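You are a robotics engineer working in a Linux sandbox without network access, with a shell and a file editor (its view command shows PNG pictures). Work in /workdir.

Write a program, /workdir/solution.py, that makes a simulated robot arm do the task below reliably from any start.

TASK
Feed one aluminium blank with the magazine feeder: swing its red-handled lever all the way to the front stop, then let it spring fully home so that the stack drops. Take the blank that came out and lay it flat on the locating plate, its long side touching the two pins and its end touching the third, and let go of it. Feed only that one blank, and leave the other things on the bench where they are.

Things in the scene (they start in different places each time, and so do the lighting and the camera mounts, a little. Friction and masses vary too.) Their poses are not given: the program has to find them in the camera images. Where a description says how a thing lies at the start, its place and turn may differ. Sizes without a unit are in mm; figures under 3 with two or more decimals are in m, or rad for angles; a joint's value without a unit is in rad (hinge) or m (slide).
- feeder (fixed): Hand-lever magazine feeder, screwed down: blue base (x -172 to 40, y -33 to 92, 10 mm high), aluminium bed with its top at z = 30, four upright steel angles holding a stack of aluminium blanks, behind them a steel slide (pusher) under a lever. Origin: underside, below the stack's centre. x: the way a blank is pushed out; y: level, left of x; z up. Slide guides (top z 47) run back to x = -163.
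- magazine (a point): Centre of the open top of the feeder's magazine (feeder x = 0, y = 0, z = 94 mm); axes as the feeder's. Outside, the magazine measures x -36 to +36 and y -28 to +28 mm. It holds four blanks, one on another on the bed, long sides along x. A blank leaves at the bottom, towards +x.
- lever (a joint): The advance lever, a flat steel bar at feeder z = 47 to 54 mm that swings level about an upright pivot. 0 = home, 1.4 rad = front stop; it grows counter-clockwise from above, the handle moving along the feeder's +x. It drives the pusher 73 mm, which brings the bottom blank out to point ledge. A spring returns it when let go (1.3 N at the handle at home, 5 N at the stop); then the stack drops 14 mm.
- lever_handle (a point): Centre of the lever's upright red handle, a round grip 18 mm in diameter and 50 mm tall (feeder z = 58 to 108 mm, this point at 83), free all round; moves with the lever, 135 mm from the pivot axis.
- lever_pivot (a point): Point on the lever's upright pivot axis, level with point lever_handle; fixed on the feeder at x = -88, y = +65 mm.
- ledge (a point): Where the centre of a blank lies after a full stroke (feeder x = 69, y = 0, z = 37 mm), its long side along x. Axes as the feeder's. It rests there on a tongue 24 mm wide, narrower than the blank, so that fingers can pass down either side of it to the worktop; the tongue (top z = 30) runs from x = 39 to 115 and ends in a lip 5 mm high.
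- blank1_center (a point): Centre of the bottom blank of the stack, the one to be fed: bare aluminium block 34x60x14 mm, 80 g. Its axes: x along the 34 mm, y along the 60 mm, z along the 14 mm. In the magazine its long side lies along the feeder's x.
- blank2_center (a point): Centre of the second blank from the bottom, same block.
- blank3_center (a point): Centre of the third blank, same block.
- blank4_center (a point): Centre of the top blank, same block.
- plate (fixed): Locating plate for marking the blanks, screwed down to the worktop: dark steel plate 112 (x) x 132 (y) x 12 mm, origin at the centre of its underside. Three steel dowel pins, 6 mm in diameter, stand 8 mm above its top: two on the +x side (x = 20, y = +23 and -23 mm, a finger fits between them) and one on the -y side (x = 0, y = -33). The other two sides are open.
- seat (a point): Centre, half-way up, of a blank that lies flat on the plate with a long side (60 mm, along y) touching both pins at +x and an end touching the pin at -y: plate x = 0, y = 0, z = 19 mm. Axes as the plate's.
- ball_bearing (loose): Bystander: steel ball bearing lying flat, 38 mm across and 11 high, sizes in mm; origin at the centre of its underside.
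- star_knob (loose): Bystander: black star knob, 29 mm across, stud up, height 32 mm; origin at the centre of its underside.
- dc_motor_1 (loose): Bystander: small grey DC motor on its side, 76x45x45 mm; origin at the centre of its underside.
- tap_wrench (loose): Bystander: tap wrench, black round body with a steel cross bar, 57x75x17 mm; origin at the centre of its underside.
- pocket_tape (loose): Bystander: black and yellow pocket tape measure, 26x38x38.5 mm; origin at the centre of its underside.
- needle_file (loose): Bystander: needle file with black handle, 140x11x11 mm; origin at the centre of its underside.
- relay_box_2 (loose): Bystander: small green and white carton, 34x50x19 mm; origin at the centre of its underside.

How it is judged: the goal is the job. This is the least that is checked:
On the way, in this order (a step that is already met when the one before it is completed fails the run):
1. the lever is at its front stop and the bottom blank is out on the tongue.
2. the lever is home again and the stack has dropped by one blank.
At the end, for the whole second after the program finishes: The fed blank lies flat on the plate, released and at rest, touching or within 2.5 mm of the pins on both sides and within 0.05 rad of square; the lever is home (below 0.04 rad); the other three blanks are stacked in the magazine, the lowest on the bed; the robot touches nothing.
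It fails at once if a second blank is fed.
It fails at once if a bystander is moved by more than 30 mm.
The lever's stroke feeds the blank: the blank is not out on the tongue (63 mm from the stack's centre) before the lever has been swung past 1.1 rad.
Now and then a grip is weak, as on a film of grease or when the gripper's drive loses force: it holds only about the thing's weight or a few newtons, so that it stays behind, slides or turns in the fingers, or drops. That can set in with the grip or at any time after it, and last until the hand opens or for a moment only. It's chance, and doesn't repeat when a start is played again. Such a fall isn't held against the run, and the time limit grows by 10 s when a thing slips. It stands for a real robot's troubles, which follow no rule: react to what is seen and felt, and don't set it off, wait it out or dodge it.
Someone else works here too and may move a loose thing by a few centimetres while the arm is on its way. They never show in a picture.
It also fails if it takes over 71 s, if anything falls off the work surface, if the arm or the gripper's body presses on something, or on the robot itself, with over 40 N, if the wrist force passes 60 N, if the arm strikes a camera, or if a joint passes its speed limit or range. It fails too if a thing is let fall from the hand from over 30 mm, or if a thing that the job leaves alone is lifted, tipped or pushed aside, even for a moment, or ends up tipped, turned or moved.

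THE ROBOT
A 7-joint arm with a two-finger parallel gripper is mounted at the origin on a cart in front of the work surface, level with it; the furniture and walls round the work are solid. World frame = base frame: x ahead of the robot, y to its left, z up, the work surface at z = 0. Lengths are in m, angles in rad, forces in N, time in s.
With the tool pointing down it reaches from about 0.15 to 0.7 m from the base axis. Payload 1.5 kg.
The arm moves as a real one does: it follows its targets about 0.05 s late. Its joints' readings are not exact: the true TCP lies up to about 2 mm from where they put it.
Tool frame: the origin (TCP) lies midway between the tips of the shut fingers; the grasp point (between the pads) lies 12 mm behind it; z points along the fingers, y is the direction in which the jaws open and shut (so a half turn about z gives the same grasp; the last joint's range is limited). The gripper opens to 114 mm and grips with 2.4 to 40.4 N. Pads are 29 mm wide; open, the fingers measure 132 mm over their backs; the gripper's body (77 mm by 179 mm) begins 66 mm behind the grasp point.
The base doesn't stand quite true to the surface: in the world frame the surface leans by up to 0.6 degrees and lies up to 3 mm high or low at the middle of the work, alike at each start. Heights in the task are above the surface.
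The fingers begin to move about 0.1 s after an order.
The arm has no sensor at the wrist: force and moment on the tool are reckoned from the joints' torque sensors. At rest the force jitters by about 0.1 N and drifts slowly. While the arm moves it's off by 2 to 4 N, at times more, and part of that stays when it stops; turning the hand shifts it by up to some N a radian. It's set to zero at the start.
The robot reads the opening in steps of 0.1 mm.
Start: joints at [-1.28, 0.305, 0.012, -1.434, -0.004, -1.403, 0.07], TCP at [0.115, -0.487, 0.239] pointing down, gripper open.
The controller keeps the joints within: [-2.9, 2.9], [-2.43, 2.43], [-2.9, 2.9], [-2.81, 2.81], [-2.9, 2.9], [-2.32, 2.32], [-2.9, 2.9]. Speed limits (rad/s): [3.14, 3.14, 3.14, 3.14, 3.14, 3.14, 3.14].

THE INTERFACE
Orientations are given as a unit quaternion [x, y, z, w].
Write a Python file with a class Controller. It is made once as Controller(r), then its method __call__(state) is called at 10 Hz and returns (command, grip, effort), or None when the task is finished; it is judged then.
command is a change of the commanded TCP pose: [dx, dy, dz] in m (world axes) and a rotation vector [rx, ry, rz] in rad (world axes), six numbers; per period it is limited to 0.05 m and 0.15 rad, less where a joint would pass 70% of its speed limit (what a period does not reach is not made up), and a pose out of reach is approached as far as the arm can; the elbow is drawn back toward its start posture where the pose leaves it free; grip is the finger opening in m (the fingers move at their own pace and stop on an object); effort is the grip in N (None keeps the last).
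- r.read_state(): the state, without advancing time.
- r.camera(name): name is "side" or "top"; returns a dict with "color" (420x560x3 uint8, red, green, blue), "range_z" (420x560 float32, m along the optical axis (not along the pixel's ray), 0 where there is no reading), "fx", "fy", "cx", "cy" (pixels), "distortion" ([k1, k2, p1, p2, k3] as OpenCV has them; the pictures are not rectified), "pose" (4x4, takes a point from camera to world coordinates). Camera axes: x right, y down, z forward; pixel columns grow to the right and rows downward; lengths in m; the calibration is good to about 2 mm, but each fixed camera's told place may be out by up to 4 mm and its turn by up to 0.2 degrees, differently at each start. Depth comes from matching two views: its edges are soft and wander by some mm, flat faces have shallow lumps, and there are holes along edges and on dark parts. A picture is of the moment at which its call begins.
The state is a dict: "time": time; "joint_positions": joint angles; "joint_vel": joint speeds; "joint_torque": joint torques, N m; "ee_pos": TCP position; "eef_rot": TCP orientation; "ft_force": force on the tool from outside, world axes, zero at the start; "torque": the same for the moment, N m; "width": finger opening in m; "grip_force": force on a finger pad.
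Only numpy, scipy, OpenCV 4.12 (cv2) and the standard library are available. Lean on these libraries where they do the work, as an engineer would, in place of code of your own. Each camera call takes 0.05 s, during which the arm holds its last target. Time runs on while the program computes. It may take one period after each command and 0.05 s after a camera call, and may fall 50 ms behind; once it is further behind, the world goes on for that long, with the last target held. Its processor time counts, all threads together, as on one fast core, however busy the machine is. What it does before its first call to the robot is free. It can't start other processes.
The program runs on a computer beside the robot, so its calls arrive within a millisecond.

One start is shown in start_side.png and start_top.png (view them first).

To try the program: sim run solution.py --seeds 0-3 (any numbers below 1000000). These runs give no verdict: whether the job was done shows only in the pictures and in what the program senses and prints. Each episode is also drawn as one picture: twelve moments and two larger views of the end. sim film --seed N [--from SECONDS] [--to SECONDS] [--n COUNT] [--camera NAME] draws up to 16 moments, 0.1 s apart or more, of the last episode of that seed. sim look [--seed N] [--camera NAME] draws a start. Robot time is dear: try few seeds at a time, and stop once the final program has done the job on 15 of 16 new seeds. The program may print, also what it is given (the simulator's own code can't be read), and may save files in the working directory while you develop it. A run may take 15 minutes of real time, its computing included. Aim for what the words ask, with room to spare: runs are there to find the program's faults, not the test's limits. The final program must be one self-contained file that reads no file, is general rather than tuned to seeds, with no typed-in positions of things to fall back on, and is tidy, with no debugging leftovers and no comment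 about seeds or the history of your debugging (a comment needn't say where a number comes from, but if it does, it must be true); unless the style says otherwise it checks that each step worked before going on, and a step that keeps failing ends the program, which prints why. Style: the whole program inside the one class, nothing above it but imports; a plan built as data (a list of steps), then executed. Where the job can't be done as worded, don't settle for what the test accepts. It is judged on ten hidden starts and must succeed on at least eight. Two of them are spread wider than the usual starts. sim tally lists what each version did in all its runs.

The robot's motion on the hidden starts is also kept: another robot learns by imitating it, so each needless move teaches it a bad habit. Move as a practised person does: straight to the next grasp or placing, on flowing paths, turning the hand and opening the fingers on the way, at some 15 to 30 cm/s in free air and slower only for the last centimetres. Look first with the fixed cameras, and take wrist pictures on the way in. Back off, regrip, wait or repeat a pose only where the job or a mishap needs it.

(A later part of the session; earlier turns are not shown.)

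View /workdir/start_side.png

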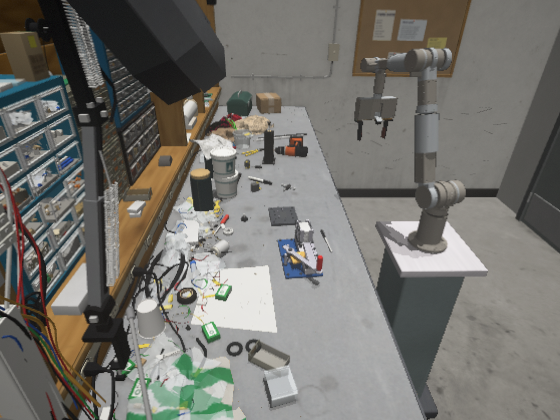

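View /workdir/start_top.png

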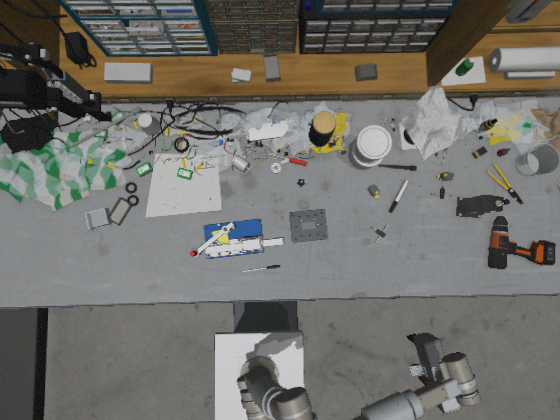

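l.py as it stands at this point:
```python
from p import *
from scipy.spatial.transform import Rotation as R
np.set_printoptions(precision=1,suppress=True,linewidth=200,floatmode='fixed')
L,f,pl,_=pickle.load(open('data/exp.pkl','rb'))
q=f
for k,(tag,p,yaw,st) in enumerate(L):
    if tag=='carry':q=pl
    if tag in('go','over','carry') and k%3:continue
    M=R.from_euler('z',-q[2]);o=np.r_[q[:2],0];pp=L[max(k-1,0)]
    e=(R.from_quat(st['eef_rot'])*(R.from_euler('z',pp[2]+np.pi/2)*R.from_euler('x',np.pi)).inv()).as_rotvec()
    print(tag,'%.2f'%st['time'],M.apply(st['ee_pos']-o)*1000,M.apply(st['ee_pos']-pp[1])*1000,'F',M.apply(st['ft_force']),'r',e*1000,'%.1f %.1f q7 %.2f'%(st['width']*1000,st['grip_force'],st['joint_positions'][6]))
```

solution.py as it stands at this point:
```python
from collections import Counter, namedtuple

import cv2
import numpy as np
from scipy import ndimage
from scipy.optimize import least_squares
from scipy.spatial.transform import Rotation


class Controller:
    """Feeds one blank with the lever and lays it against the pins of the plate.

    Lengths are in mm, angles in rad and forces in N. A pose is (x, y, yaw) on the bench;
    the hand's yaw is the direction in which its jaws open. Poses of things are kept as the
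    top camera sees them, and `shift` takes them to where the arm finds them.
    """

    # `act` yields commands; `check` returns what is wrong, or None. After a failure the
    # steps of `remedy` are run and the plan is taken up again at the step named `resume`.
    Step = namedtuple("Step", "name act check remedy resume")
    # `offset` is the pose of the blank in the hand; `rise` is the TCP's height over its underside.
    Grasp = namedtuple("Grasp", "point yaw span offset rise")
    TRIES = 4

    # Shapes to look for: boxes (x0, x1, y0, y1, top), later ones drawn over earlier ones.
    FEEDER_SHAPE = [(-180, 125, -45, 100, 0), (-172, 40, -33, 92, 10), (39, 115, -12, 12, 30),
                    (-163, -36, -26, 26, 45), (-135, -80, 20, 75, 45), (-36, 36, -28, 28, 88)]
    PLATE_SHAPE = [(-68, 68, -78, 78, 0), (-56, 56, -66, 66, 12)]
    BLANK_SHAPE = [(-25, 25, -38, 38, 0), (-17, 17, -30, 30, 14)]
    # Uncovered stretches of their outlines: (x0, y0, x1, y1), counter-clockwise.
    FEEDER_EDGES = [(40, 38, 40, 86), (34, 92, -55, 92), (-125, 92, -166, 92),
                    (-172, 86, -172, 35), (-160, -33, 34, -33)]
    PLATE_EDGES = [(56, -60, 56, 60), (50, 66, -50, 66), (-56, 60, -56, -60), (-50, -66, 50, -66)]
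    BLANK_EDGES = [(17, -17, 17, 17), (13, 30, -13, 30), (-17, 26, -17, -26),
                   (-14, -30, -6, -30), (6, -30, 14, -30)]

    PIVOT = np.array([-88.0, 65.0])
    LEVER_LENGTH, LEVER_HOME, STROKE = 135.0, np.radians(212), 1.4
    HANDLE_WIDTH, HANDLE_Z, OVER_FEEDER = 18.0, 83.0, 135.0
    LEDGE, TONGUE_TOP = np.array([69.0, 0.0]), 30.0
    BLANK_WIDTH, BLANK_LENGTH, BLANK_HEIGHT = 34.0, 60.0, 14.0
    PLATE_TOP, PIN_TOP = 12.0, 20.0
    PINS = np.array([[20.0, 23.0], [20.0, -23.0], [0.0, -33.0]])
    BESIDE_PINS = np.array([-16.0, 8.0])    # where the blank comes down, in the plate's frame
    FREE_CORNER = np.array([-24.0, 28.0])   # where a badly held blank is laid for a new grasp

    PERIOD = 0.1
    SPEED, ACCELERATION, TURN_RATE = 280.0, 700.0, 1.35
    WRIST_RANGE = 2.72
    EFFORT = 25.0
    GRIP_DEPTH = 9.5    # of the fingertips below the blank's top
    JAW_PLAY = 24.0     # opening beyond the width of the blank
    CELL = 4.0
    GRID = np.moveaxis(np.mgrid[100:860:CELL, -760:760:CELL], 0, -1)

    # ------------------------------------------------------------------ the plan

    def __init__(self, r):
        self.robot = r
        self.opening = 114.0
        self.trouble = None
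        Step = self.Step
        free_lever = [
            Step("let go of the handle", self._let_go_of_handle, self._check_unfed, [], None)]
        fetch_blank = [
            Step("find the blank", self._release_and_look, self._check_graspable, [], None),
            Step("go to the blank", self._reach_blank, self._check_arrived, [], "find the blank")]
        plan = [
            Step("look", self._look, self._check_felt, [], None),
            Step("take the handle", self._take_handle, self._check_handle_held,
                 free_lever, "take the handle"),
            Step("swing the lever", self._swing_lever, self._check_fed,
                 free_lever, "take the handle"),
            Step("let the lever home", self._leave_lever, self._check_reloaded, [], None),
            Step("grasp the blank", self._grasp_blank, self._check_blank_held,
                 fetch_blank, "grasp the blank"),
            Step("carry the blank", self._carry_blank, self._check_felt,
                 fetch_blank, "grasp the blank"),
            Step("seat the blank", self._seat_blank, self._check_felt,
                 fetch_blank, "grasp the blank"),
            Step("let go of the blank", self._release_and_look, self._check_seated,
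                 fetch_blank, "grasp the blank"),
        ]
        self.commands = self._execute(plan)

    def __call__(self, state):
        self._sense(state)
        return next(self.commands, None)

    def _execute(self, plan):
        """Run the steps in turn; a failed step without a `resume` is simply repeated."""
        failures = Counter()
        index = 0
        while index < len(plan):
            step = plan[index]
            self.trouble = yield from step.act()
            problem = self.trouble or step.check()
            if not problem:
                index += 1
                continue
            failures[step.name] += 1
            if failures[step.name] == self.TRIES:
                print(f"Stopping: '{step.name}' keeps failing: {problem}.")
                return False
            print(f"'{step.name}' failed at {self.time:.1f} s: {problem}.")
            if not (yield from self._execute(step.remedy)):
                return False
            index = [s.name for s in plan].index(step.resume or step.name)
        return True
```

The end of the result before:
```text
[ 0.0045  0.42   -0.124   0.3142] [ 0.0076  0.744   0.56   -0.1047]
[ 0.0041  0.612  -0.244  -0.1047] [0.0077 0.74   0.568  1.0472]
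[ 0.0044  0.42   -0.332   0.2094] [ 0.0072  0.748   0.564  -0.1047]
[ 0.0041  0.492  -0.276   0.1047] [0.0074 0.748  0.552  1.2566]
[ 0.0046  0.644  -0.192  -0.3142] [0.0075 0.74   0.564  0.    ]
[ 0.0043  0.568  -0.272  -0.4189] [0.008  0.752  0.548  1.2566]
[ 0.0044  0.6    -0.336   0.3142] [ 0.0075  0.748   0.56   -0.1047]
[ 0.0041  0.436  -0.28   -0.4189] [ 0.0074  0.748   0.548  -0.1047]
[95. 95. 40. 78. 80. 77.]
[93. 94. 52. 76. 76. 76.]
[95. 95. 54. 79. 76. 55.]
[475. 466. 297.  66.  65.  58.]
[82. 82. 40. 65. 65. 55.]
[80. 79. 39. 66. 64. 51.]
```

```bash
cd /workdir; cat > solution.py <<'E'
from collections import Counter, namedtuple
from itertools import product

import cv2
import numpy as np
from scipy import ndimage
from scipy.interpolate import BPoly
from scipy.optimize import least_squares
from scipy.spatial.transform import Rotation


class Controller:
    """Feeds one blank with the lever and lays it against the pins of the plate.

    Lengths are in mm, angles in rad and forces in N. A pose is (x, y, yaw) on the bench;
    the hand's yaw is the direction in which its jaws open. Poses of things are kept as the
    top camera sees them, and `shift` takes them to where the arm finds them.
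    """

    # `act` yields commands. It and `check` return what went wrong, or None. After a failure
    # the steps of `remedy` are run, and the plan goes on at `resume` (else the same step).
    Step = namedtuple("Step", "name act check remedy resume", defaults=(None, (), None))
    # `span` is the blank's size between the jaws, `rise` the TCP's height over its underside.
    Grasp = namedtuple("Grasp", "point yaw span opening rise")
    TRIES = 4

    # Shapes to look for: boxes (x0, x1, y0, y1, top), later ones drawn over earlier ones.
    FEEDER_SHAPE = [(-180, 125, -45, 100, 0), (-172, 40, -33, 92, 10), (39, 115, -12, 12, 30),
                    (-163, -36, -26, 26, 45), (-135, -80, 20, 75, 45), (-36, 36, -28, 28, 88)]
    PLATE_SHAPE = [(-68, 68, -78, 78, 0), (-56, 56, -66, 66, 12)]
    BLANK_SHAPE = [(-25, 25, -38, 38, 0), (-17, 17, -30, 30, 14)]
    # Uncovered stretches of their outlines: (x0, y0, x1, y1), counter-clockwise.
    FEEDER_EDGES = [(40, 38, 40, 86), (34, 92, -55, 92), (-125, 92, -166, 92),
                    (-172, 86, -172, 35), (-160, -33, 34, -33)]
    PLATE_EDGES = [(56, -60, 56, 60), (50, 66, -50, 66), (-56, 60, -56, -60), (-50, -66, 50, -66)]
    BLANK_EDGES = [(17, -17, 17, 17), (13, 30, -13, 30), (-17, 26, -17, -26),
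                   (-14, -30, -6, -30), (6, -30, 14, -30)]

    PIVOT = np.array([-88.0, 65.0])
    LEVER_LENGTH, LEVER_HOME, STROKE = 135.0, np.radians(212), 1.4
    HANDLE_WIDTH, HANDLE_Z, HANDLE_TOP = 18.0, 83.0, 108.0
    LEDGE, TONGUE_TOP, MAGAZINE_TOP = np.array([69.0, 0.0]), 30.0, 94.0
    BLANK_WIDTH, BLANK_LENGTH, BLANK_HEIGHT = 34.0, 60.0, 14.0
    PLATE_TOP, PIN_TOP, PIN_RADIUS = 12.0, 20.0, 3.0
    PINS = np.array([[20.0, 23.0], [20.0, -23.0], [0.0, -33.0]])
    BESIDE_PINS = np.array([-15.0, 7.0])    # where the blank comes down, in the plate's frame
    FREE_CORNER = np.array([-24.0, 28.0])   # where a badly held blank is laid for a new grasp

    PERIOD = 0.1
    SPEED, ACCELERATION, TURN_RATE = 280.0, 800.0, 1.35
    WRIST_RANGE = 2.7
    EFFORT = 25.0
    KNOCK = 30.0        # force at which a move is broken off
    GRIP_DEPTH = 9.5    # of the fingertips below the blank's top
    BODY_RISE = 78.0    # of the gripper's body over the fingertips
    CELL = 4.0          # of the height maps, which cover the arm's reach
    GRID = np.moveaxis(np.mgrid[100:820:CELL, -760:760:CELL], 0, -1)

    # ---------------------------------------------------------------- the plan

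    def __init__(self, r):
        self.robot = r
        self.rays = {}
        self.bench_plane = {}
        self.aloft = False
        self.misses = 0
        step = self.Step
        free_lever = [step("let go of the handle", self._let_go_of_handle, self._check_unfed)]
        fetch_blank = [
            step("free the hand", self._release_blank, self._check_hand_empty),
            step("find the blank", self._view_blank, self._choose_grasp),
            step("go to the blank", self._reach_blank, resume="find the blank"),
        ]
        again = {"remedy": fetch_blank, "resume": "grasp the blank"}
        plan = [
            step("find the feeder and the plate", self._survey, self._check_handle_seen),
            step("take the handle", self._take_handle, self._check_handle_held, free_lever),
            step("swing the lever", self._swing_lever, self._check_fed,
                 free_lever, "take the handle"),
            step("let the lever spring home", self._leave_lever, self._check_reloaded),
            step("grasp the blank", self._grasp_blank, self._check_blank_held, **again),
            step("carry the blank", self._carry_blank, self._check_blank_held, **again),
            step("seat the blank", self._seat_blank, self._check_blank_held, **again),
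            step("let go of the blank", self._release_blank, self._check_hand_empty),
            step("withdraw", self._view_blank, self._check_seated, **again),
        ]
        self.commands = self._execute(plan)

    def __call__(self, state):
        self._sense(state)
        return next(self.commands, None)

    def _execute(self, plan):
        """Run the steps in turn; return whether the last one was reached and worked."""
        failures = Counter()
        index = 0
        while index < len(plan):
            step = plan[index]
            problem = (yield from step.act()) or (step.check and step.check())
            if not problem:
                index += 1
                continue
            failures[step.name] += 1
            if failures[step.name] == self.TRIES:
                print(f"Stopping, as '{step.name}' keeps failing: {problem}.")
                return False
            print(f"'{step.name}' failed at {self.time:.1f} s: {problem}.")
            if not (yield from self._execute(step.remedy)):
                return False
            index = [s.name for s in plan].index(step.resume or step.name)
        return True

    # ---------------------------------------------------------------- the steps

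    def _survey(self):
        self.first = {name: self._picture(name) for name in ("top", "side")}
        top, side = self.first["top"], self.first["side"]
        self.bench = self._height_map(top)
        feeder, feeder_misfit = self._find_shape(self.bench, self.FEEDER_SHAPE, 2 * np.pi, 90)
        plate, plate_misfit = self._find_shape(self.bench, self.PLATE_SHAPE, np.pi, 30)
        self.feeder = self._fit_outline(top, self._blueness(top), feeder, self.FEEDER_EDGES, 0, 10)
        plate = self._fit_outline(top, -top["grey"], plate, self.PLATE_EDGES, 0, self.PLATE_TOP)
        self.plate = max(plate, plate + [0, 0, np.pi], key=lambda p: self._pin_glint(top, p))
        from_side = self._fit_outline(side, self._blueness(side), self.feeder,
                                      self.FEEDER_EDGES, 0, 10, reaches=(18, 9))
        self.feeder_in = {"top": self.feeder, "side": from_side}
        # The side camera counts for less along its line of sight than across it.
        apart = (from_side - self.feeder)[:2]
        sight = self._heading(self._bearing(side["axes"][:, 2]))
        self.shift = 0.45 * apart - 0.2 * (apart @ sight) * sight

        self._sense(self.robot.read_state())
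        self.target, self.target_yaw, self.opening = self.tcp, self.yaw, self.width
        self.sent = self.tcp, self.attitude
        if feeder_misfit > 21:
            yield self._command()
            return "the feeder is not to be seen"
        if plate_misfit > 6.5:
            yield self._command()
            return "the plate is not to be seen"

    def _take_handle(self):
        goal = np.r_[self._handle(0) + self.shift, self.HANDLE_Z]
        yaw = self._choose_yaws((goal, self._lever_bearing(0) + np.pi / 2))[0]
        self.opening = 64.0
        problem = yield from self._travel(goal, yaw, self.HANDLE_TOP + 8, self.HANDLE_TOP + 2)
        return problem or (yield from self._close())

    def _swing_lever(self):
        """Lead the handle round its pivot, turning with it, until it stops following."""
        pivot = self._to_world(self.feeder, self.PIVOT) + self.shift
        radius = np.linalg.norm(self.tcp[:2] - pivot)
        first_yaw = self.target_yaw
        led = angle = pace = pressed = 0.0
        track = []
        while pressed < 6:
            # Should the spring force the jaws apart, the rear finger does the pushing,
            # and the hand turns no further than keeps the front one off the magazine.
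            slack = max(self.width - self.HANDLE_WIDTH, 0) / 2
            full_turn = self.STROKE if slack < 3 else 1.5 * np.pi - self.LEVER_HOME
            pace = np.clip(0.4 * (self.STROKE - angle) * radius, 3, min(pace + 6, 17))
            led += pace / radius
            turn = min(angle + 1.5 * pace / radius, full_turn)
            self.target_yaw += np.clip(first_yaw + turn - self.target_yaw, -0.14, 0.14)
            ahead = self._heading(self._lever_bearing(self.target_yaw - first_yaw) + np.pi / 2)
            on_arc = pivot + radius * self._heading(self._lever_bearing(led))
            self.target = np.r_[on_arc + slack * ahead, self.HANDLE_Z]
            last_angle, last_width = angle, self.width
            yield self._command()

            handle = self.tcp[:2] - ahead * max(self.width - self.HANDLE_WIDTH, 0) / 2
            angle = self._wrap(self._bearing(handle - pivot) - self._lever_bearing(0))
            moved = (angle - last_angle) * radius + abs(self.width - last_width) / 2
            stalled = moved < 0.3 * pace and angle > self.STROKE - 0.1
            pressed = pressed + pace if stalled else 0.0
            if moved > 4:
                track.append(handle)
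            if self.width < self.HANDLE_WIDTH - 6:
                return "the handle slipped out of the fingers"
            if np.linalg.norm(self.force) > self.KNOCK + 10 or led > self.STROKE + 0.45:
                return f"the lever met no stop where it should, and is at {angle:.2f} rad"
        self._correct_shift(np.array(track), handle)

    def _correct_shift(self, track, at_stop):
        """Correct the cameras' error from the arc that the hand was made to follow."""
        pivot = self._to_world(self.feeder, self.PIVOT)
        ahead = self._heading(self._lever_bearing(self.STROKE) + np.pi / 2)

        def misfit(unknown):
            shift, off_centre = unknown[:2], unknown[2]
            radii = np.linalg.norm(track - pivot - shift, axis=1)
            return np.r_[(radii - self.LEVER_LENGTH - off_centre) / 1.5,
                         (at_stop - self._handle(self.STROKE) - shift) @ ahead / 0.7,
                         (shift - self.shift) / 2.5, off_centre / 5]

        self.shift = least_squares(misfit, np.r_[self.shift, 0], loss="soft_l1").x[:2]

    def _loosen_handle(self):
        if self.opening == 0:
            self.opening = max(self.width, self.HANDLE_WIDTH) + 8
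            self.target = (self.target + self.tcp) / 2
            yield self._command()

    def _let_go_of_handle(self):
        yield from self._loosen_handle()
        above = self.HANDLE_TOP + 20
        goal = np.r_[self._handle(0) + self.shift, above]
        yaw = self._choose_yaws((goal, self._lever_bearing(0) + np.pi / 2))[0]
        return (yield from self._travel(goal, yaw, above, above))

    def _leave_lever(self):
        """Let the handle go and pass over the magazine, down to the blank on the tongue."""
        self.blank = np.r_[self._to_world(self.feeder, self.LEDGE), self.feeder[2] + np.pi / 2]
        rise = self.BLANK_HEIGHT - self.GRIP_DEPTH
        point = np.r_[self.blank[:2] + self.shift, self.TONGUE_TOP + rise]
        yaw = self._choose_yaws((point, self.blank[2]), (self.plate, self.plate[2]))[0]
        self.grasp = self.Grasp(point, yaw, self.BLANK_WIDTH, self.BLANK_WIDTH + 24, rise)
        if np.allclose(self.target, point):
            return (yield from self._hold(5))
        yield from self._loosen_handle()

        def open_once_clear():
            if self.tcp[2] > self.MAGAZINE_TOP + 3:
                self.opening = self.grasp.opening

        return (yield from self._travel(point, yaw, self.HANDLE_TOP + 4, self.MAGAZINE_TOP + 4,
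                                        watch=open_once_clear))

    def _reach_blank(self):
        point = self.grasp.point
        self.opening = self.grasp.opening
        height = max(self._clearance(point), point[2] + 30)
        return (yield from self._travel(point, self.grasp.yaw, height, height))

    def _grasp_blank(self):
        yield from self._close()
        across = self._heading(self.target_yaw + np.pi / 2)
        self.off_centre = (self.blank[:2] + self.shift - self.tcp[:2]) @ across
        self.well_held = self.grasp.span == self.BLANK_WIDTH and abs(self.off_centre) < 7

    def _carry_blank(self):
        spot = self.BESIDE_PINS if self.well_held else self.FREE_CORNER
        crosswise = np.pi / 2 * (self.grasp.span == self.BLANK_LENGTH)
        yaw = self._choose_yaws((self.plate, self.plate[2] + crosswise))[0]
        centre = self._to_world(self.plate, spot) + self.shift
        goal = np.r_[centre - self.off_centre * self._heading(yaw + np.pi / 2),
                     self.PIN_TOP + 3 + self.grasp.rise]
        height = self._clearance(goal) + self.grasp.rise
        self.aloft = True
        return (yield from self._travel(goal, yaw, max(height, self.target[2] + 12), height,
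                                        end_speed=35, watch=self._check_blank_held))

    def _seat_blank(self):
        """Skim the plate to the end pin, then to the side pins, and set the blank down."""
        down = np.array([0.0, 0.0, -1.0])
        to_side = np.r_[self._heading(self.plate[2]), 0]
        to_end = np.r_[self._heading(self.plate[2] - np.pi / 2), 0]
        if not self.well_held:
            return "held like this, a finger would not pass between the pins"
        if (yield from self._feel(down, 9, 3, 4)):
            self.target = self.target - 1.5 * down
        if not (yield from self._feel(to_end, 20, 2, 3.5, drift=0.7 * to_side)):
            return "the end pin was not felt"
        if not (yield from self._feel(to_side, 28, 2, 3.5)):
            return "the side pins were not felt"
        if not (yield from self._feel(down, 12, 1.5, 2.5)):
            return "the plate was not felt"
        self.aloft = False

    def _release_blank(self):
        if self.opening > 0:
            return
        if self.aloft and not self._check_blank_held():
            yield from self._feel(np.array([0.0, 0.0, -1.0]), self.target[2], 2.5, 4)
        self.aloft = False
        self.blank[:2] = self.tcp[:2] - self.shift
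        gripping = self.grip_force > 0.2
        self.opening = self.width + 16
        if gripping:
            yield from self._hold(2)

    def _view_blank(self):
        """Draw back towards the base, out of the top camera's way, and locate the blank."""
        eye = self.first["top"]["eye"]
        in_the_way = self.blank[:2] + (eye[:2] - self.blank[:2]) * 250 / eye[2]
        bearing = self._bearing(in_the_way) - 0.3 * self.misses
        spot = max(np.linalg.norm(in_the_way) - 150, 230) * self._heading(bearing)
        if np.linalg.norm(spot - self.target[:2]) > 30:
            height = max(self._clearance(spot), min(self.target[2] + 20, 90))
            goal = np.r_[spot, max(height, 90)]
            yaw = self._choose_yaws((goal, self.target_yaw))[0]
            problem = yield from self._travel(goal, yaw, height, None)
            if problem:
                return problem
        found = self._locate_blank(self._picture("top"))
        self.misses = 0 if found else self.misses + 1
        return None if found else "the blank is not to be seen"

    # ---------------------------------------------------------------- the checks

    def _check_handle_seen(self):
        if not any(self._red_at_home(view)[0] > 8 for view in self.first.values()):
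            return "the red handle is not at the lever's home"

    def _check_handle_held(self):
        if abs(self.width - self.HANDLE_WIDTH) > 4:
            return f"the fingers shut to {self.width:.0f} mm, so not on the handle"

    def _check_fed(self):
        top = self.TONGUE_TOP + self.BLANK_HEIGHT
        gain = self._height_gain(self._picture("top"), self.LEDGE + [8, 0], top)
        if gain is not None and gain < 6:
            return "no blank came out on the tongue"

    def _check_unfed(self):
        if self._stack_dropped(self._picture("side")):
            return "the stack has dropped, so another stroke would feed a second blank"

    def _check_reloaded(self):
        home = dropped = False
        for name in ("side", "top"):
            view = self._picture(name)
            area, centre = self._red_at_home(view)
            first_area, first_centre = self._red_at_home(self.first[name])
            home |= area > 0.6 * first_area and np.linalg.norm(centre - first_centre) < 1.2
            dropped |= self._stack_dropped(view)
            if home and dropped:
                return None
        return "the stack has not dropped" if home else "the lever is not home"

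    def _check_blank_held(self):
        if abs(self.width - self.grasp.span) > 2.5:
            return f"the fingers are {self.width:.0f} mm apart, so not holding the blank"

    def _check_hand_empty(self):
        if self.grip_force > 1:
            return "the fingers still press on something"

    def _check_seated(self):
        x, y = self._to_local(self.plate, self.blank[:2])
        skew = self._wrap(2 * (self.blank[2] - self.plate[2])) / 2
        flat = self.blank_top == self.PLATE_TOP + self.BLANK_HEIGHT
        if max(abs(x), abs(y)) > 2.2 or abs(skew) > 0.045 or not flat:
            return (f"the blank is off its seat by ({x:.1f}, {y:.1f}) mm and {skew:.3f} rad, "
                    f"its top at {self.blank_top:.0f} mm")

    # ---------------------------------------------------------------- choosing

    def _choose_yaws(self, *stops):
        """Hand yaws for (point, jaw direction) stops: least turning within the wrist's range."""
        def cost(yaws):
            wrist = [self.wrist + self._bearing(point) - self._bearing(self.tcp)
                     - (yaw - self.target_yaw) for (point, _), yaw in zip(stops, yaws)]
            excess = np.maximum(np.abs(wrist) - self.WRIST_RANGE, 0).sum()
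            return np.abs(np.diff(np.r_[self.target_yaw, yaws])).sum() + 25 * excess

        nearest = [self.target_yaw + self._wrap(2 * (yaw - self.target_yaw)) / 2
                   for _, yaw in stops]
        return min(product(*[(yaw, yaw - np.pi, yaw + np.pi) for yaw in nearest]), key=cost)

    def _choose_grasp(self):
        """Pick the deepest, most central grasp of the stray blank that has room for the hand."""
        near = np.linalg.norm(self.GRID - self.blank[:2], axis=2) < 130
        cells, tops = self.GRID[near], self.bench[near]
        tops[~(tops > 6)] = 0
        on_plate = (np.abs(self._to_local(self.plate, cells)) < [60, 70]).all(axis=1)
        tops[on_plate] = self.PLATE_TOP
        rim = self.PIN_RADIUS * np.array([[1, 0], [0, 1], [-1, 0], [0, -1]])
        pins = self._to_world(self.plate, (self.PINS[:, None] + rim).reshape(-1, 2))
        cells, tops = np.r_[cells, pins], np.r_[tops, np.full(len(pins), self.PIN_TOP)]

        options = []
        sides = (self.BLANK_WIDTH, 0), (self.BLANK_LENGTH, np.pi / 2)
        for (span, turn), play, slide in product(sides, (24, 14), (0, 3, -3, 12, -12, 22, -22)):
            yaw = self.blank[2] + turn
            centre = self.blank[:2] + slide * self._heading(yaw + np.pi / 2)
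            along, across = np.abs(self._to_local(np.r_[centre, yaw], cells)).T
            fingers = (along > span / 2) & (along < (span + play) / 2 + 12) & (across < 17)
            body = (along < 94) & (across < 43)
            z = max(self.blank_top - self.GRIP_DEPTH, tops[fingers].max(initial=0) + 1.5,
                    tops[body].max(initial=0) + 5 - self.BODY_RISE)
            if z <= self.blank_top - 4 and abs(slide) <= (12 if turn else 22):
                cost = z + 0.8 * abs(slide) + 15 * turn - 0.1 * play
                options.append((cost, np.r_[centre + self.shift, z], yaw, span, span + play))
        if not options:
            return "there is no room for the fingers round the blank"
        _, point, yaw, span, opening = min(options, key=lambda option: option[0])
        yaw = self._choose_yaws((point, yaw), (self.plate, self.plate[2] + yaw - self.blank[2]))[0]
        rise = point[2] - self.blank_top + self.BLANK_HEIGHT
        self.grasp = self.Grasp(point, yaw, span, opening, rise)

    def _clearance(self, goal):
        """The fingertip height at which the hand clears what lies on its way to `goal`."""
        way = goal[:2] - self.target[:2]
        start = np.r_[self.target[:2] - self.shift, self._bearing(way)]
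        raised = self.bench > 6
        along, across = self._to_local(start, self.GRID[raised]).T
        ahead = (along > 25) & (along < np.linalg.norm(way) + 25)
        tops = self.bench[raised]
        return 15 + max(tops[ahead & (np.abs(across) < 48)].max(initial=0),
                        tops[ahead & (np.abs(across) < 100)].max(initial=0) - self.BODY_RISE)

    # ---------------------------------------------------------------- moving

    def _sense(self, state):
        self.time = state["time"]
        self.tcp = 1000 * np.asarray(state["ee_pos"])
        self.attitude = Rotation.from_quat(state["eef_rot"])
        self.yaw = self._bearing(self.attitude.apply([0, 1, 0]))
        self.wrist = state["joint_positions"][-1]
        self.force = np.asarray(state["ft_force"])
        self.width = 1000 * state["width"]
        self.grip_force = state["grip_force"]

    def _command(self):
        """The order that takes the hand, pointing down, from the last target to this one."""
        attitude = Rotation.from_euler("xz", [np.pi, self.target_yaw + np.pi / 2])
        move = (self.target - self.sent[0]) / 1000
        turn = (attitude * self.sent[1].inv()).as_rotvec()
        self.sent = self.target, attitude
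        return np.r_[move, turn], min(self.opening, 114) / 1000, self.EFFORT

    def _hold(self, periods):
        for _ in range(periods):
            yield self._command()

    def _close(self):
        self.opening = 0
        yield from self._hold(2)
        for _ in range(12):
            before = self.width
            yield self._command()
            if self.grip_force > 0.8 * self.EFFORT or before - self.width < 0.3:
                break

    def _travel(self, goal, yaw, lift_to, descend_from, end_speed=0.0, watch=None):
        """Go in one arch, upright below `lift_to` and `descend_from` (None: arrive level)."""
        start, end = np.r_[self.target, self.target_yaw], np.r_[goal, yaw]
        up = np.array([0.0, 0.0, 1.0, 0.0])
        bulge = min(24, 0.3 * np.linalg.norm((end - start)[:2]))
        first = second = start
        if lift_to > start[2]:
            first = np.r_[self.tcp[:2], lift_to, start[3]]
            second = first + bulge * up
        third = last = end
        if descend_from is not None:
            last = end + max(descend_from - end[2], 0) * up
            third = last + max(bulge, second[2] - last[2]) * up
        arch = BPoly(np.array([first, second, third, last])[:, None], [0, 1])
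        path = np.r_[np.linspace(start, first, 30), arch(np.linspace(0, 1, 200)),
                     np.linspace(last, end, 30)]
        limit = max(self.KNOCK, np.linalg.norm(self.force) + 10)
        for pose in self._timed(path, end_speed):
            self.target, self.target_yaw = pose[:3], pose[3]
            yield self._command()
            if np.linalg.norm(self.force) > limit:
                self.target = self.tcp
                return "the hand ran into something"
            problem = watch and watch()
            if problem:
                return problem

    def _timed(self, path, end_speed):
        """One (x, y, z, yaw) of the path for each period, within the limits of pace."""
        def lengths(steps):
            return np.maximum(np.linalg.norm(steps[:, :3], axis=1),
                              np.abs(steps[:, 3]) * self.SPEED / self.TURN_RATE)

        path = path[np.r_[True, lengths(np.diff(path, axis=0)) > 1e-6]]
        if len(path) < 3:
            return path[-1:]
        steps = np.diff(path, axis=0)
        length = lengths(steps)
        swerve = np.linalg.norm(np.diff(steps[:, :3] / length[:, None], axis=0), axis=1)
        radius = np.maximum(length[1:] / (swerve + 1e-9), 8)
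        cap = np.r_[0, np.minimum(self.SPEED ** 2, 2 * self.ACCELERATION * radius), end_speed ** 2]
        gain = 2 * self.ACCELERATION * np.r_[0, np.cumsum(length)]
        speed = np.sqrt((cap + np.abs(gain[:, None] - gain)).min(axis=1))
        times = np.r_[0, np.cumsum(2 * length / (speed[1:] + speed[:-1]))]
        ticks = np.linspace(0, times[-1], int(np.ceil(times[-1] / self.PERIOD)) + 1)[1:]
        return np.column_stack([np.interp(ticks, times, column) for column in path.T])

    def _feel(self, direction, reach, pace, give, drift=0.0):
        """Creep on until the hand stays `give` behind its orders; return whether it did."""
        start, start_force = self.tcp @ direction, self.force @ direction
        pressed = 0.0
        for count in range(1, round(reach / pace) + 1):
            before = self.tcp @ direction
            self.target = self.target + pace * direction + drift
            yield self._command()
            if self._check_blank_held():
                return False
            now = self.tcp @ direction
            under_way = before - start > 1 or count * pace > 6
            pressed = pressed + pace - (now - before) if now - before < 0.6 * pace else 0.0
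            pressed *= under_way
            if pressed >= give or start_force - self.force @ direction > 7:
                self.target = self.target + (now + 0.4 - self.target @ direction) * direction
                return True
        return False

    # ---------------------------------------------------------------- seeing

    def _picture(self, name):
        """A picture with each pixel's world point, its depth scaled to put the bench at z = 0."""
        shot = self.robot.camera(name)
        lens = np.array([[shot["fx"], 0, shot["cx"]], [0, shot["fy"], shot["cy"]], [0, 0, 1]])
        distortion, pose = np.asarray(shot["distortion"]), np.asarray(shot["pose"])
        axes, eye = pose[:3, :3], 1000 * pose[:3, 3]
        depth = np.where(shot["range_z"] > 0, 1000 * shot["range_z"], np.nan)
        if name not in self.rays:
            pixels = np.dstack(np.indices(depth.shape, float)[::-1])
            flat = cv2.undistortPoints(pixels.reshape(-1, 1, 2), lens, distortion)
            self.rays[name] = np.dstack([flat.reshape(pixels.shape), np.ones(depth.shape)]) @ axes.T
            self.bench_plane[name] = self._fit_bench(eye + self.rays[name] * depth[..., None])
        sights = self.rays[name] * depth[..., None]
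        slope, level = self.bench_plane[name][:2], self.bench_plane[name][2]
        scale = eye[2] / (eye[2] - eye[:2] @ slope - level - sights[..., :2] @ slope)
        colour = shot["color"].astype(np.float32)
        return {"name": name, "lens": lens, "distortion": distortion, "axes": axes, "eye": eye,
                "points": eye + sights * scale[..., None], "colour": colour,
                "grey": cv2.cvtColor(colour, cv2.COLOR_RGB2GRAY)}

    @staticmethod
    def _fit_bench(points):
        points = points[::2, ::2].reshape(-1, 3)
        points = points[(np.abs(points[:, 2]) < 25) & (np.linalg.norm(points, axis=1) < 700)]
        for tolerance in (10, 7, 6, 6):
            terms = np.c_[points[:, :2], np.ones(len(points))]
            plane = np.linalg.lstsq(terms, points[:, 2], rcond=None)[0]
            points = points[np.abs(points[:, 2] - terms @ plane) < tolerance]
        return plane

    def _height_map(self, view):
        """Heights on GRID without the arm; NaN where nothing is seen."""
        points = view["points"].reshape(-1, 3)
        points = points[points[:, 2] > -20]
        along, across = self._to_local([0, 0, self._bearing(self.tcp)], points[:, :2]).T
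        arm = ((points[:, 2] > self.tcp[2] - 10) & (np.abs(across) < 160)
               & (along < np.linalg.norm(self.tcp[:2]) + 130))
        cells = np.rint((points[:, :2] - self.GRID[0, 0]) / self.CELL).astype(int)
        keep = ~arm & ((cells >= 0) & (cells < self.GRID.shape[:2])).all(axis=1)
        heights = np.full(self.GRID.shape[:2], -np.inf)
        np.maximum.at(heights, tuple(cells[keep].T), points[keep, 2])
        gap, nearest = ndimage.distance_transform_edt(np.isinf(heights), return_indices=True)
        heights = cv2.medianBlur(heights[tuple(nearest)].astype(np.float32), 3)
        return np.where(gap < 2, heights, np.nan)

    def _find_shape(self, heights, boxes, turns, ceiling):
        """Match a shape to a height map, coarsely then finely; return pose and RMS misfit."""
        heights = np.clip(np.nan_to_num(heights), -10, ceiling)
        size = np.hypot(*np.abs(boxes[0][:4]).reshape(2, 2).max(axis=1))

        def match(field, grid, cell, yaws):
            half = int(size / cell) + 1
            field = np.pad(field, half)
            offsets = cell * np.moveaxis(np.mgrid[-half:half + 1, -half:half + 1], 0, -1)
            results = []
            for yaw in yaws:
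                x, y = np.moveaxis(self._to_local([0, 0, yaw], offsets), -1, 0)
                template, mask = np.zeros((2, *x.shape), np.float32)
                for x0, x1, y0, y1, top in boxes:
                    inside = (x0 <= x) & (x <= x1) & (y0 <= y) & (y <= y1)
                    template[inside], mask[inside] = top, 1
                errors = cv2.matchTemplate(field, template, cv2.TM_SQDIFF, mask=mask)
                least, _, (column, row), _ = cv2.minMaxLoc(errors)
                results.append((np.sqrt(max(least, 0) / mask.sum()), *grid[row, column], yaw))
            return min(results)

        _, x, y, yaw = match(cv2.blur(heights, (3, 3))[::2, ::2], self.GRID[::2, ::2],
                             2 * self.CELL, np.arange(0, turns, np.pi / 16))
        near = np.abs(self.GRID - [x, y]) < size + 20
        window = np.ix_(near[:, 0, 0], near[0, :, 1])
        misfit, *pose = match(heights[window], self.GRID[window], self.CELL,
                              yaw + np.linspace(-0.16, 0.16, 9))
        return np.array(pose), misfit

    def _fit_outline(self, view, image, pose, edges, bottom, top, reaches=(12, 7)):
        """Refine the pose of a slab that has higher values in `image` than its surroundings."""
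        eye = self._to_local(pose, view["eye"][:2])
        samples = []
        for a, b in np.reshape(edges, (-1, 2, 2)):
            normal = self._heading(self._bearing(b - a) - np.pi / 2)
            z = bottom if (eye - a) @ normal > 0 else top
            samples += [(*p, *normal, z) for p in np.linspace(a, b, int(np.linalg.norm(b - a) / 2))]
        points, normals, z = np.split(np.array(samples), [2, 4], axis=1)
        for reach in reaches:
            offsets = np.arange(-reach, reach + 0.1, 0.25)[:, None]
            probes = self._to_world(pose, points[:, None] + normals[:, None] * offsets)
            slopes = ndimage.gaussian_filter1d(self._sample(view, image, probes, z), 8, axis=1,
                                               order=1, mode="nearest")
            found = probes[np.arange(len(probes)), slopes.argmin(axis=1)]
            pose = least_squares(lambda p: ((self._to_local(p, found) - points) * normals).sum(1),
                                 pose, loss="cauchy", f_scale=1.5, x_scale=[1, 1, 0.01]).x
        return pose

    def _locate_blank(self, view):
        """Find the blank as the block that was not on the bench at the start."""
        heights = self._height_map(view)
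        gain = heights - np.nan_to_num(self.bench)
        gain[(heights > 75) | (np.linalg.norm(self.GRID - self.blank[:2], axis=2) > 200)] = 0
        pose, misfit = self._find_shape(gain, self.BLANK_SHAPE, np.pi, self.BLANK_HEIGHT + 2)
        if misfit > 7:
            return False
        middle = (np.abs(self._to_local(pose, self.GRID)) < [10, 22]).all(axis=2)
        top = np.nanmedian(heights[middle])
        for support in (0, self.PLATE_TOP, self.TONGUE_TOP):
            if abs(top - support - self.BLANK_HEIGHT) < 4.5:
                top = support + self.BLANK_HEIGHT
        self.blank = self._fit_outline(view, view["grey"], pose, self.BLANK_EDGES, top, top, (7, 5))
        self.blank_top = top
        return True

    def _pin_glint(self, view, plate):
        """How bright the picture is where a plate in this pose has its pins."""
        spots = self.PINS[:, None] + np.mgrid[-2:3, -2:3].reshape(2, -1).T
        glints = self._sample(view, view["grey"], self._to_world(plate, spots), self.PIN_TOP)
        return glints.max(axis=1).sum()

    def _red_at_home(self, view):
        """Area and centre, in pixels, of the red round the handle's home."""
        home = self._handle(0, self.feeder_in[view["name"]])
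        pixel = self._project(view, home, self.HANDLE_Z)
        red, green, blue = cv2.split(cv2.getRectSubPix(view["colour"].astype(np.uint8), (25, 25),
                                                       pixel.tolist()).astype(np.float32))
        redness = (red - np.maximum(green, blue)) / (red + 10)
        moments = cv2.moments(np.clip(5 * (redness - 0.25), 0, 1))
        return moments["m00"], np.array([moments["m10"], moments["m01"]]) / (moments["m00"] + 1e-6)

    def _height_gain(self, view, spot, z):
        """How much higher than at the start a spot of the feeder is; None if it is hidden."""
        patch = spot + np.moveaxis(np.mgrid[-12:13:3, -6:7:3], 0, -1)
        patch = self._to_world(self.feeder_in[view["name"]], patch)
        change = view["points"][..., 2] - self.first[view["name"]]["points"][..., 2]
        gains = self._sample(view, change, patch, z)
        seen = np.abs(gains) < 30
        return np.median(gains[seen]) if seen.mean() > 0.4 else None

    def _stack_dropped(self, view):
        gain = self._height_gain(view, np.zeros(2), self.TONGUE_TOP + 3 * self.BLANK_HEIGHT)
        return gain is not None and gain < -5

    @staticmethod
    def _blueness(view):
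        red, green, blue = cv2.split(view["colour"])
        return (blue - red) / (red + green + blue + 30)

    def _sample(self, view, image, places, z):
        return cv2.remap(image, self._project(view, places, z), None, cv2.INTER_LINEAR)

    @staticmethod
    def _project(view, places, z):
        points = np.stack(np.broadcast_arrays(places[..., 0], places[..., 1], z), axis=-1)
        points = (points.reshape(-1, 3) - view["eye"]) @ view["axes"]
        pixels, _ = cv2.projectPoints(points, np.zeros(3), np.zeros(3), view["lens"],
                                      view["distortion"])
        return pixels.reshape(places.shape).astype(np.float32)

    # ---------------------------------------------------------------- geometry

    def _lever_bearing(self, angle):
        return self.feeder[2] + self.LEVER_HOME + angle

    def _handle(self, angle, feeder=None):
        local = self.PIVOT + self.LEVER_LENGTH * self._heading(self.LEVER_HOME + angle)
        return self._to_world(self.feeder if feeder is None else feeder, local)

    @staticmethod
    def _to_world(pose, points):
        cos, sin = np.cos(pose[2]), np.sin(pose[2])
        return points @ np.array([[cos, sin], [-sin, cos]]) + pose[:2]

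    @staticmethod
    def _to_local(pose, points):
        cos, sin = np.cos(pose[2]), np.sin(pose[2])
        return (points - pose[:2]) @ np.array([[cos, -sin], [sin, cos]])

    @staticmethod
    def _heading(angle):
        return np.array([np.cos(angle), np.sin(angle)])

    @staticmethod
    def _bearing(vector):
        return np.arctan2(vector[1], vector[0])

    @staticmethod
    def _wrap(angle):
        return (angle + np.pi) % (2 * np.pi) - np.pi
E
cat > tail.py <<'E'


import pickle
Base = Controller
class Controller(Base):
    def __init__(s, r):
        s.L=[]; s.P=[]; s.tag=''
        class Rb:
            def camera(_,n):
                c=r.camera(n); s.P.append((s.tag,n,c,s.tcp)); return c
            def read_state(_): return r.read_state()
        for n in '_survey _take_handle _swing_lever _leave_lever _grasp_blank _carry_blank _seat_blank _release_blank _view_blank _reach_blank _let_go_of_handle'.split():
            def w(f=getattr(s,n),n=n):
                s.tag=n[1:6]; return (yield from f())
            setattr(s,n,w)
        super().__init__(Rb())
    def _correct_shift(s,t,a):
        b=s.shift; super()._correct_shift(t,a); print('shift',b.round(1),s.shift.round(1),'feeder',s.feeder.round(2),'plate',s.plate.round(2))
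    def _check_seated(s):
        print('seen',s._to_local(s.plate,s.blank[:2]).round(1),round(s._wrap(2*(s.blank[2]-s.plate[2]))/2,3),s.blank_top); return super()._check_seated()
    def _seat_blank(s):
        o=yield from super()._seat_blank()
        print('felt tcp',s._to_local(s.plate,s.tcp[:2]-s.shift).round(1),'z %.1f off %.1f yaw %.3f q7 %.2f'%(s.tcp[2],s.off_centre,s._wrap(2*(s.yaw-s.plate[2]))/2,s.wrist)); return o
    def hook(s,o): return o
    def __call__(s,st):
        tg=getattr(s,'target',None); ty=getattr(s,'target_yaw',0); tag=s.tag
        o=super().__call__(st)
        if tg is not None: s.L.append((tag,tg,ty,st))
        if o is None:
            n='data/r_%d_%d.pkl'%(s.plate[0],-s.plate[1]); print(n)
            pickle.dump((s.L,s.feeder,s.plate,s.shift,s.P),open(n,'wb'))
            return None
        return s.hook(o)
E
cat > l.py <<'E'
import sys,pickle,numpy as np
from scipy.spatial.transform import Rotation as R
np.set_printoptions(precision=1,suppress=True,linewidth=200,floatmode='fixed')
L,f,pl,sh,_=pickle.load(open(sys.argv[1],'rb'));t0,t1=map(float,sys.argv[2:4])
for tag,p,yaw,st in L:
    if not t0<=st['time']<=t1: continue
    q=pl if tag in('carry','seat_','relea','view_') else f
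    M=R.from_euler('z',-q[2]);o=np.r_[q[:2]+sh,0];x=st['ee_pos']*1000
    e=(R.from_quat(st['eef_rot'])*R.from_euler('xz',[np.pi,yaw+np.pi/2]).inv()).as_rotvec()
    print(tag,'%.2f'%st['time'],M.apply(x-o),M.apply(x-p),'F',M.apply(st['ft_force']).round().astype(int),(e*1000).astype(int),'%.1f %.0f'%(st['width']*1000,st['grip_force']))
E
cat solution.py tail.py > dbg.py; sim run dbg.py --seeds 0-1; python3 l.py data/r_61*.pkl 4 30
```

```text
seed 0: ran (15.32 s, 0.17 s of it while the program computed)
  peaks (forces smoothed over 0.04 s; joint_speed as a share of its limit): {'wrist_N': 11.9, 'joint_speed': 0.5}
  printed:
    shift [-2.1  1.2] [-1.4 -1.1] feeder [595.22 113.56   4.6 ] plate [ 4.1954e+02 -1.2287e+02  3.6000e-01]
    felt tcp [-1.5  2.6] z 19.0 off -1.0 yaw -0.003 q7 -2.12
    seen [0.2 0.3] -0.011 26.0
    data/r_419_122.pkl
seed 1: ran (15.64 s, 0.19 s of it while the program computed)
  peaks (forces smoothed over 0.04 s; joint_speed as a share of its limit): {'wrist_N': 16.03, 'joint_speed': 0.57}
  printed:
    shift [ 0.3 -2.5] [ 4.1 -6. ] feeder [471.27 118.29   4.89] plate [ 610.88 -242.63    6.17]
    felt tcp [-1.   0.1] z 18.7 off -0.9 yaw 0.004 q7 -1.76
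    seen [ 1.1 -1.7] -0.003 26.0
    data/r_610_242.pkl
seed 0 drawn, picture: /workdir/pics/film_11_0.png
seed 1 drawn, picture: /workdir/pics/film_11_1.png
2 run
take_ 4.09 [-207.9  -11.5   86.7] [-1.3 -1.8  3.7] F [-2  2 -2] [-4  0 -6] 64.0 0
take_ 4.19 [-207.4  -13.2   85.5] [-0.8 -3.5  2.5] F [-1  2  0] [-6  2 -4] 57.0 0
take_ 4.29 [-206.1  -14.5   85.0] [ 0.5 -4.9  2.0] F [-3  1  0] [-10   6  -3] 46.2 0
take_ 4.39 [-207.1  -13.0   85.2] [-0.5 -3.3  2.2] F [-2  1 -1] [-6  3 -3] 35.0 0
take_ 4.49 [-207.8  -12.1   85.3] [-1.1 -2.4  2.3] F [ 0  1 -1] [-4  1 -3] 23.7 0
take_ 4.59 [-207.3  -12.9   85.4] [-0.6 -3.2  2.4] F [-2  1  0] [-6  4 -6] 17.4 25
swing 4.69 [-206.8  -13.6   85.3] [-1.6  2.3  2.3] F [-2  3  3] [ -4   2 -45] 17.4 25
swing 4.79 [-201.7  -20.9   85.3] [-3.7  4.5  2.3] F [-2  3  4] [ -5   4 -63] 17.4 25
swing 4.89 [-193.2  -31.3   85.3] [-6.8  6.6  2.3] F [-3  1  4] [ -2   1 -78] 17.4 25
swing 4.99 [-181.7  -42.6   85.3] [-8.3  6.1  2.3] F [-3  3  3] [ -1   0 -64] 17.4 25
swing 5.09 [-169.5  -52.2   85.3] [-10.4   5.7   2.3] F [-4  4  3] [  0  -2 -70] 17.4 25
swing 5.19 [-155.6  -60.8   85.3] [-11.8   4.5   2.3] F [-4  4  2] [  1  -3 -67] 17.4 25
swing 5.29 [-140.7  -67.7   85.2] [-13.0   3.0   2.2] F [-4  1  3] [  2  -2 -69] 17.4 25
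swing 5.39 [-125.5  -72.7   85.2] [-14.5   1.4   2.2] F [-5  2  2] [  2  -1 -67] 17.4 25
swing 5.49 [-109.9  -75.9   85.2] [-15.8  -0.6   2.2] F [-7  1  2] [  2   0 -63] 17.4 25
swing 5.59 [-92.8 -77.4  85.2] [-15.7  -2.9   2.2] F [-9 -2  2] [  0   3 -60] 17.4 25
swing 5.69 [-76.1 -76.9  85.1] [-15.7  -5.3   2.1] F [-7 -2  4] [  0   6 -63] 17.4 25
swing 5.79 [-59.9 -74.4  85.1] [-13.9  -7.0   2.1] F [-8 -3  6] [ -1   6 -50] 17.4 25
swing 5.89 [-48.7 -71.5  85.1] [-10.6  -7.3   2.1] F [-9 -2  3] [  0   5 -22] 17.4 25
swing 5.99 [-43.3 -69.7  85.1] [-8.8 -7.1  2.1] F [-8 -4  4] [  0   5 -14] 17.4 25
swing 6.09 [-39.5 -68.3  85.1] [-7.8 -7.0  2.1] F [-9 -3  3] [  0   5 -14] 17.4 25
swing 6.19 [-36.8 -67.3  85.1] [-7.7 -7.3  2.1] F [-9 -5  3] [0 6 1] 17.4 25
swing 6.29 [-34.5 -66.3  85.1] [-8.1 -7.8  2.1] F [-10  -6   3] [ 0  7 14] 17.4 25
swing 6.39 [-34.1 -66.2  85.0] [-10.3  -9.1   2.0] F [-12  -8   6] [ 2 10 16] 17.4 25
swing 6.49 [-33.8 -66.1  85.0] [-12.6 -10.5   2.0] F [-13  -8   8] [ 4 14 18] 17.4 25
leave 6.64 [-34.2 -66.2  85.1] [-6.7 -5.4  1.1] F [-10  -5   4] [ 0 12 18] 17.4 25
leave 6.74 [-36.6 -66.7  85.6] [-8.2 -5.1 -2.2] F [-9 -1 -5] [ 2  8 15] 23.7 2
leave 6.84 [-37.6 -67.6  91.4] [-6.4 -3.9 -7.6] F [-10   1  -7] [ 2  6 12] 25.8 2
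leave 6.94 [-38.4 -69.5 105.3] [-4.2 -3.2 -7.4] F [-9  1 -2] [0 4 9] 26.0 2
leave 7.04 [-33.9 -67.0 118.4] [-4.6 -3.9 -1.8] F [-5  2 -1] [ -5  -2 -22] 26.0 0
leave 7.14 [-27.7 -61.8 124.8] [-6.8 -4.1  0.4] F [-6  1 -1] [ -3  -6 -43] 32.9 0
leave 7.24 [-17.3 -56.3 129.9] [-7.8 -5.9  2.7] F [-6 -1 -1] [ -3  -6 -60] 43.8 0
leave 7.34 [ -5.7 -48.8 132.2] [-7.8 -5.8  3.8] F [-6  1  0] [ -1  -7 -64] 54.6 0
leave 7.44 [  6.6 -41.3 132.9] [-7.1 -5.9  4.4] F [-7 -1 -1] [ -1  -8 -64] 57.6 0
leave 7.54 [ 19.1 -33.9 132.4] [-6.3 -6.0  4.9] F [-7  0 -1] [ -1  -8 -65] 57.9 0
leave 7.64 [ 30.9 -26.4 130.8] [-6.2 -6.0  5.5] F [-5  0  1] [  0  -8 -63] 58.0 0
leave 7.74 [ 42.5 -19.3 127.8] [-6.3 -6.3  6.3] F [-5 -1  1] [  0  -6 -61] 58.0 0
leave 7.84 [ 54.0 -12.1 123.0] [-5.2 -5.8  7.3] F [-7 -1  0] [  0  -7 -55] 58.0 0
leave 7.94 [ 64.8  -5.8 115.9] [-1.7 -4.2  8.3] F [-5  0  1] [  1  -9 -41] 58.0 0
leave 8.04 [ 73.4  -1.5 105.8] [ 4.4 -1.5 13.4] F [-3 -2  2] [ -3 -12 -22] 58.0 0
leave 8.14 [71.6  1.9 87.2] [ 2.6  1.9 17.5] F [-7  0  1] [  2 -17  -8] 58.0 0
leave 8.24 [70.0  1.8 65.6] [ 1.0  1.8 15.4] F [-6 -2  0] [  4 -15  -3] 58.0 0
leave 8.34 [69.2 -0.2 49.5] [ 0.2 -0.2 11.1] F [-5 -2 -1] [ 3 -8 -1] 58.0 0
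leave 8.44 [69.2  1.1 41.5] [0.2 1.1 7.0] F [-5 -1 -1] [  3 -12  -1] 58.0 0
grasp 8.59 [68.9 -1.7 38.7] [-0.1 -1.7  4.2] F [-5 -2  0] [ 2 -6 -3] 58.0 0
grasp 8.69 [68.5 -1.8 38.2] [-0.5 -1.8  3.7] F [-5 -2  0] [ 2 -6 -3] 51.0 0
grasp 8.79 [68.2 -2.5 37.6] [-0.8 -2.5  3.1] F [-7 -1  0] [ 2 -5 -2] 40.3 0
grasp 8.89 [68.1 -2.8 37.2] [-0.9 -2.8  2.7] F [-6 -2  3] [ 2 -5 -2] 33.8 25
carry 8.99 [-162.7  276.8   37.3] [-2.2  0.1 -1.1] F [-3  5  1] [ 3 -5 -2] 33.8 25
carry 9.09 [-168.1  275.2   42.3] [-5.5 -1.5 -7.2] F [-3  5 -2] [ 1  7 -4] 33.8 25
carry 9.19 [-165.6  275.5   53.1] [-7.6  7.4 -3.7] F [-4  8  1] [5 2 3] 33.8 25
carry 9.29 [-155.2  263.5   61.2] [-7.0 13.0  0.2] F [-3  8  0] [ 5 -7 18] 33.8 25
carry 9.39 [-144.9  240.0   67.3] [-9.6 13.2  3.1] F [-4  6 -1] [ 2 -5 14] 33.8 25
carry 9.49 [-131.0  214.7   70.5] [-9.1 12.2  4.3] F [-3  6 -1] [ 1 -7 13] 33.8 25
carry 9.59 [-117.6  189.9   72.0] [-9.1 11.8  4.8] F [-2  6 -1] [ 0 -7 12] 33.8 25
carry 9.69 [-104.3  165.5   72.9] [-9.2 11.7  5.1] F [-3  7  0] [ 0 -7 12] 33.8 25
carry 9.79 [-90.9 141.1  73.2] [-9.2 11.8  5.4] F [-3  5 -1] [ 0 -6 12] 33.8 25
carry 9.89 [-77.6 116.8  72.9] [-9.2 11.8  5.7] F [-3  6 -2] [ 0 -6 12] 33.8 25
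carry 9.99 [-64.2  92.5  72.1] [-9.2 11.9  6.0] F [-3  5 -2] [ 0 -6 12] 33.8 25
carry 10.09 [-50.7  68.3  70.5] [-9.2 12.0  6.5] F [-3  6 -2] [ 0 -6 11] 33.8 25
carry 10.19 [-37.6  44.5  68.0] [-8.9 11.6  7.1] F [-2  6  0] [ 1 -7 10] 33.8 25
carry 10.29 [-25.1  20.8  64.0] [-5.8  5.0  7.6] F [ 0  6 -2] [ -1 -13   2] 33.8 25
carry 10.39 [-20.4   3.7  58.3] [-5.4 -4.2  9.6] F [-2  4  0] [ -7 -10  -9] 33.8 25
carry 10.49 [-18.2   1.5  47.5] [-3.2 -6.4 12.5] F [-2  4  1] [ -4  -8 -12] 33.8 25
carry 10.59 [-15.3   8.2  35.4] [-0.3  0.3  7.9] F [-1  3 -1] [  0 -11  -2] 33.8 25
seat_ 10.69 [-15.7  11.0  29.3] [-0.7  3.1  4.8] F [-2  5 -2] [ 2 -8  2] 33.8 25
seat_ 10.79 [-17.8   9.5  26.4] [-2.8  1.6  4.9] F [-2  5  1] [ 3 -3  0] 33.8 25
seat_ 10.89 [-17.5   8.0  23.1] [-2.5  0.1  4.6] F [-1  6  0] [ 2 -5 -2] 33.8 25
seat_ 10.99 [-17.9   8.1  20.8] [-3.6  2.2  2.3] F [-2  6  0] [ 2 -3 -2] 33.8 25
seat_ 11.09 [-18.2   8.3  19.5] [-4.6  4.3  1.0] F [-3  6 -1] [3 0 0] 33.8 25
seat_ 11.19 [-17.1   5.4  19.9] [-4.2  3.5  1.4] F [-2  5  0] [ 2 -2  0] 33.8 25
seat_ 11.29 [-16.2   1.2  20.5] [-4.0  1.3  2.0] F [-2  4 -2] [ 1 -3 -3] 33.8 25
seat_ 11.39 [-15.7   0.2  20.4] [-4.2  2.3  1.9] F [-2  8  0] [ 4 -2 -2] 33.8 25
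seat_ 11.49 [-13.5   0.1  20.6] [-2.7  4.2  2.1] F [-1  7  0] [ 5 -5  0] 33.8 25
seat_ 11.59 [-13.1   0.1  20.4] [-3.0  6.2  1.9] F [-3 10  0] [ 8 -4  0] 33.8 25
seat_ 11.69 [-12.4   0.1  20.1] [-4.3  0.4  1.6] F [-4  8 -2] [ 6 -3  0] 33.8 25
seat_ 11.79 [-9.6  0.2 20.9] [-3.5  0.5  2.4] F [-4  8 -1] [ 2 -6 -2] 33.8 25
seat_ 11.89 [-8.1  0.1 20.8] [-4.0  0.5  2.3] F [-3  9 -1] [ 3 -5 -4] 33.8 25
seat_ 11.99 [-6.1  0.1 20.8] [-4.0  0.4  2.3] F [-4  9 -1] [ 3 -4 -6] 33.8 25
seat_ 12.09 [-4.0  0.1 20.8] [-3.9  0.4  2.3] F [-4  9  0] [  3  -5 -12] 33.8 25
seat_ 12.19 [-1.9  0.1 20.8] [-3.8  0.4  2.3] F [-4 10 -1] [ 2 -5 -9] 33.8 25
seat_ 12.29 [-1.1  0.1 20.8] [-5.0  0.4  2.3] F [-6 10  1] [ 2 -1  0] 33.8 25
seat_ 12.39 [-0.9  0.1 20.6] [-6.8  0.4  2.1] F [-8  9  2] [3 3 3] 33.8 25
seat_ 12.49 [-0.9  0.1 20.1] [-8.8  0.4  1.6] F [-10  10   3] [4 8 2] 33.8 25
seat_ 12.59 [-1.0  0.1 18.9] [-0.5  0.4  1.9] F [-8 11  5] [2 3 3] 33.8 25
seat_ 12.69 [-1.0  0.1 18.7] [-0.6  0.4  3.2] F [-7 10  8] [ 0 -4  4] 33.8 25
seat_ 12.79 [-1.0  0.1 18.7] [-0.6  0.4  4.7] F [-8 10 10] [ 0 -4  4] 33.8 25
relea 12.89 [-1.0  0.1 18.8] [-0.6  0.4  0.5] F [-6 10  4] [ 0 -4  4] 33.8 25
relea 12.99 [ 0.7 -3.5 19.3] [ 1.2 -3.2  0.9] F [-2  3  0] [ -7 -10   3] 40.8 0
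view_ 13.09 [-1.8 -4.8 20.2] [-1.5 -4.0 -1.5] F [-2  6 -1] [-3 -6 -8] 48.3 0
view_ 13.19 [-6.5 -5.8 25.8] [-6.8 -3.3 -6.0] F [-5  5 -1] [  0   4 -10] 49.6 0
view_ 13.29 [-3.6 -6.9 38.2] [-2.4 -4.2 -4.5] F [-1  4 -1] [-2 -5 -9] 49.8 0
view_ 13.39 [-8.1 -4.1 50.6] [ 4.9 -6.0 -0.2] F [-2  6  1] [ -2 -11  -7] 49.8 0
view_ 13.49 [-22.8   3.1  59.3] [ 9.4 -6.3  1.0] F [-2  4  1] [ -1 -13  -6] 49.8 0
view_ 13.59 [-44.5  11.7  66.9] [10.9 -6.7  1.7] F [-1  4 -1] [ -1 -12  -5] 49.8 0
view_ 13.69 [-68.2  21.2  73.8] [10.6 -6.4  2.7] F [-2  6 -1] [  0 -11  -4] 49.8 0
view_ 13.79 [-92.6  30.7  79.4] [ 9.8 -6.1  3.1] F [-1  6 -1] [ 0 -8 -4] 49.8 0
view_ 13.89 [-116.1   40.1   84.6] [10.0 -6.0  3.4] F [-4  4 -1] [ 0 -9 -4] 49.8 0
view_ 13.99 [-138.6   49.2   89.1] [ 9.2 -5.4  3.9] F [0 4 0] [ 0 -9 -3] 49.8 0
view_ 14.09 [-156.9   57.6   92.6] [ 6.5 -3.1  4.7] F [-2  6 -1] [ 0 -9 -1] 49.8 0
view_ 14.19 [-169.0   63.6   94.8] [ 3.9 -0.8  5.3] F [0 6 0] [  0 -10   0] 49.8 0
view_ 14.29 [-175.6   65.5   95.1] [ 0.5 -0.1  5.1] F [-4  5  0] [ 0 -9 -1] 49.8 0
```

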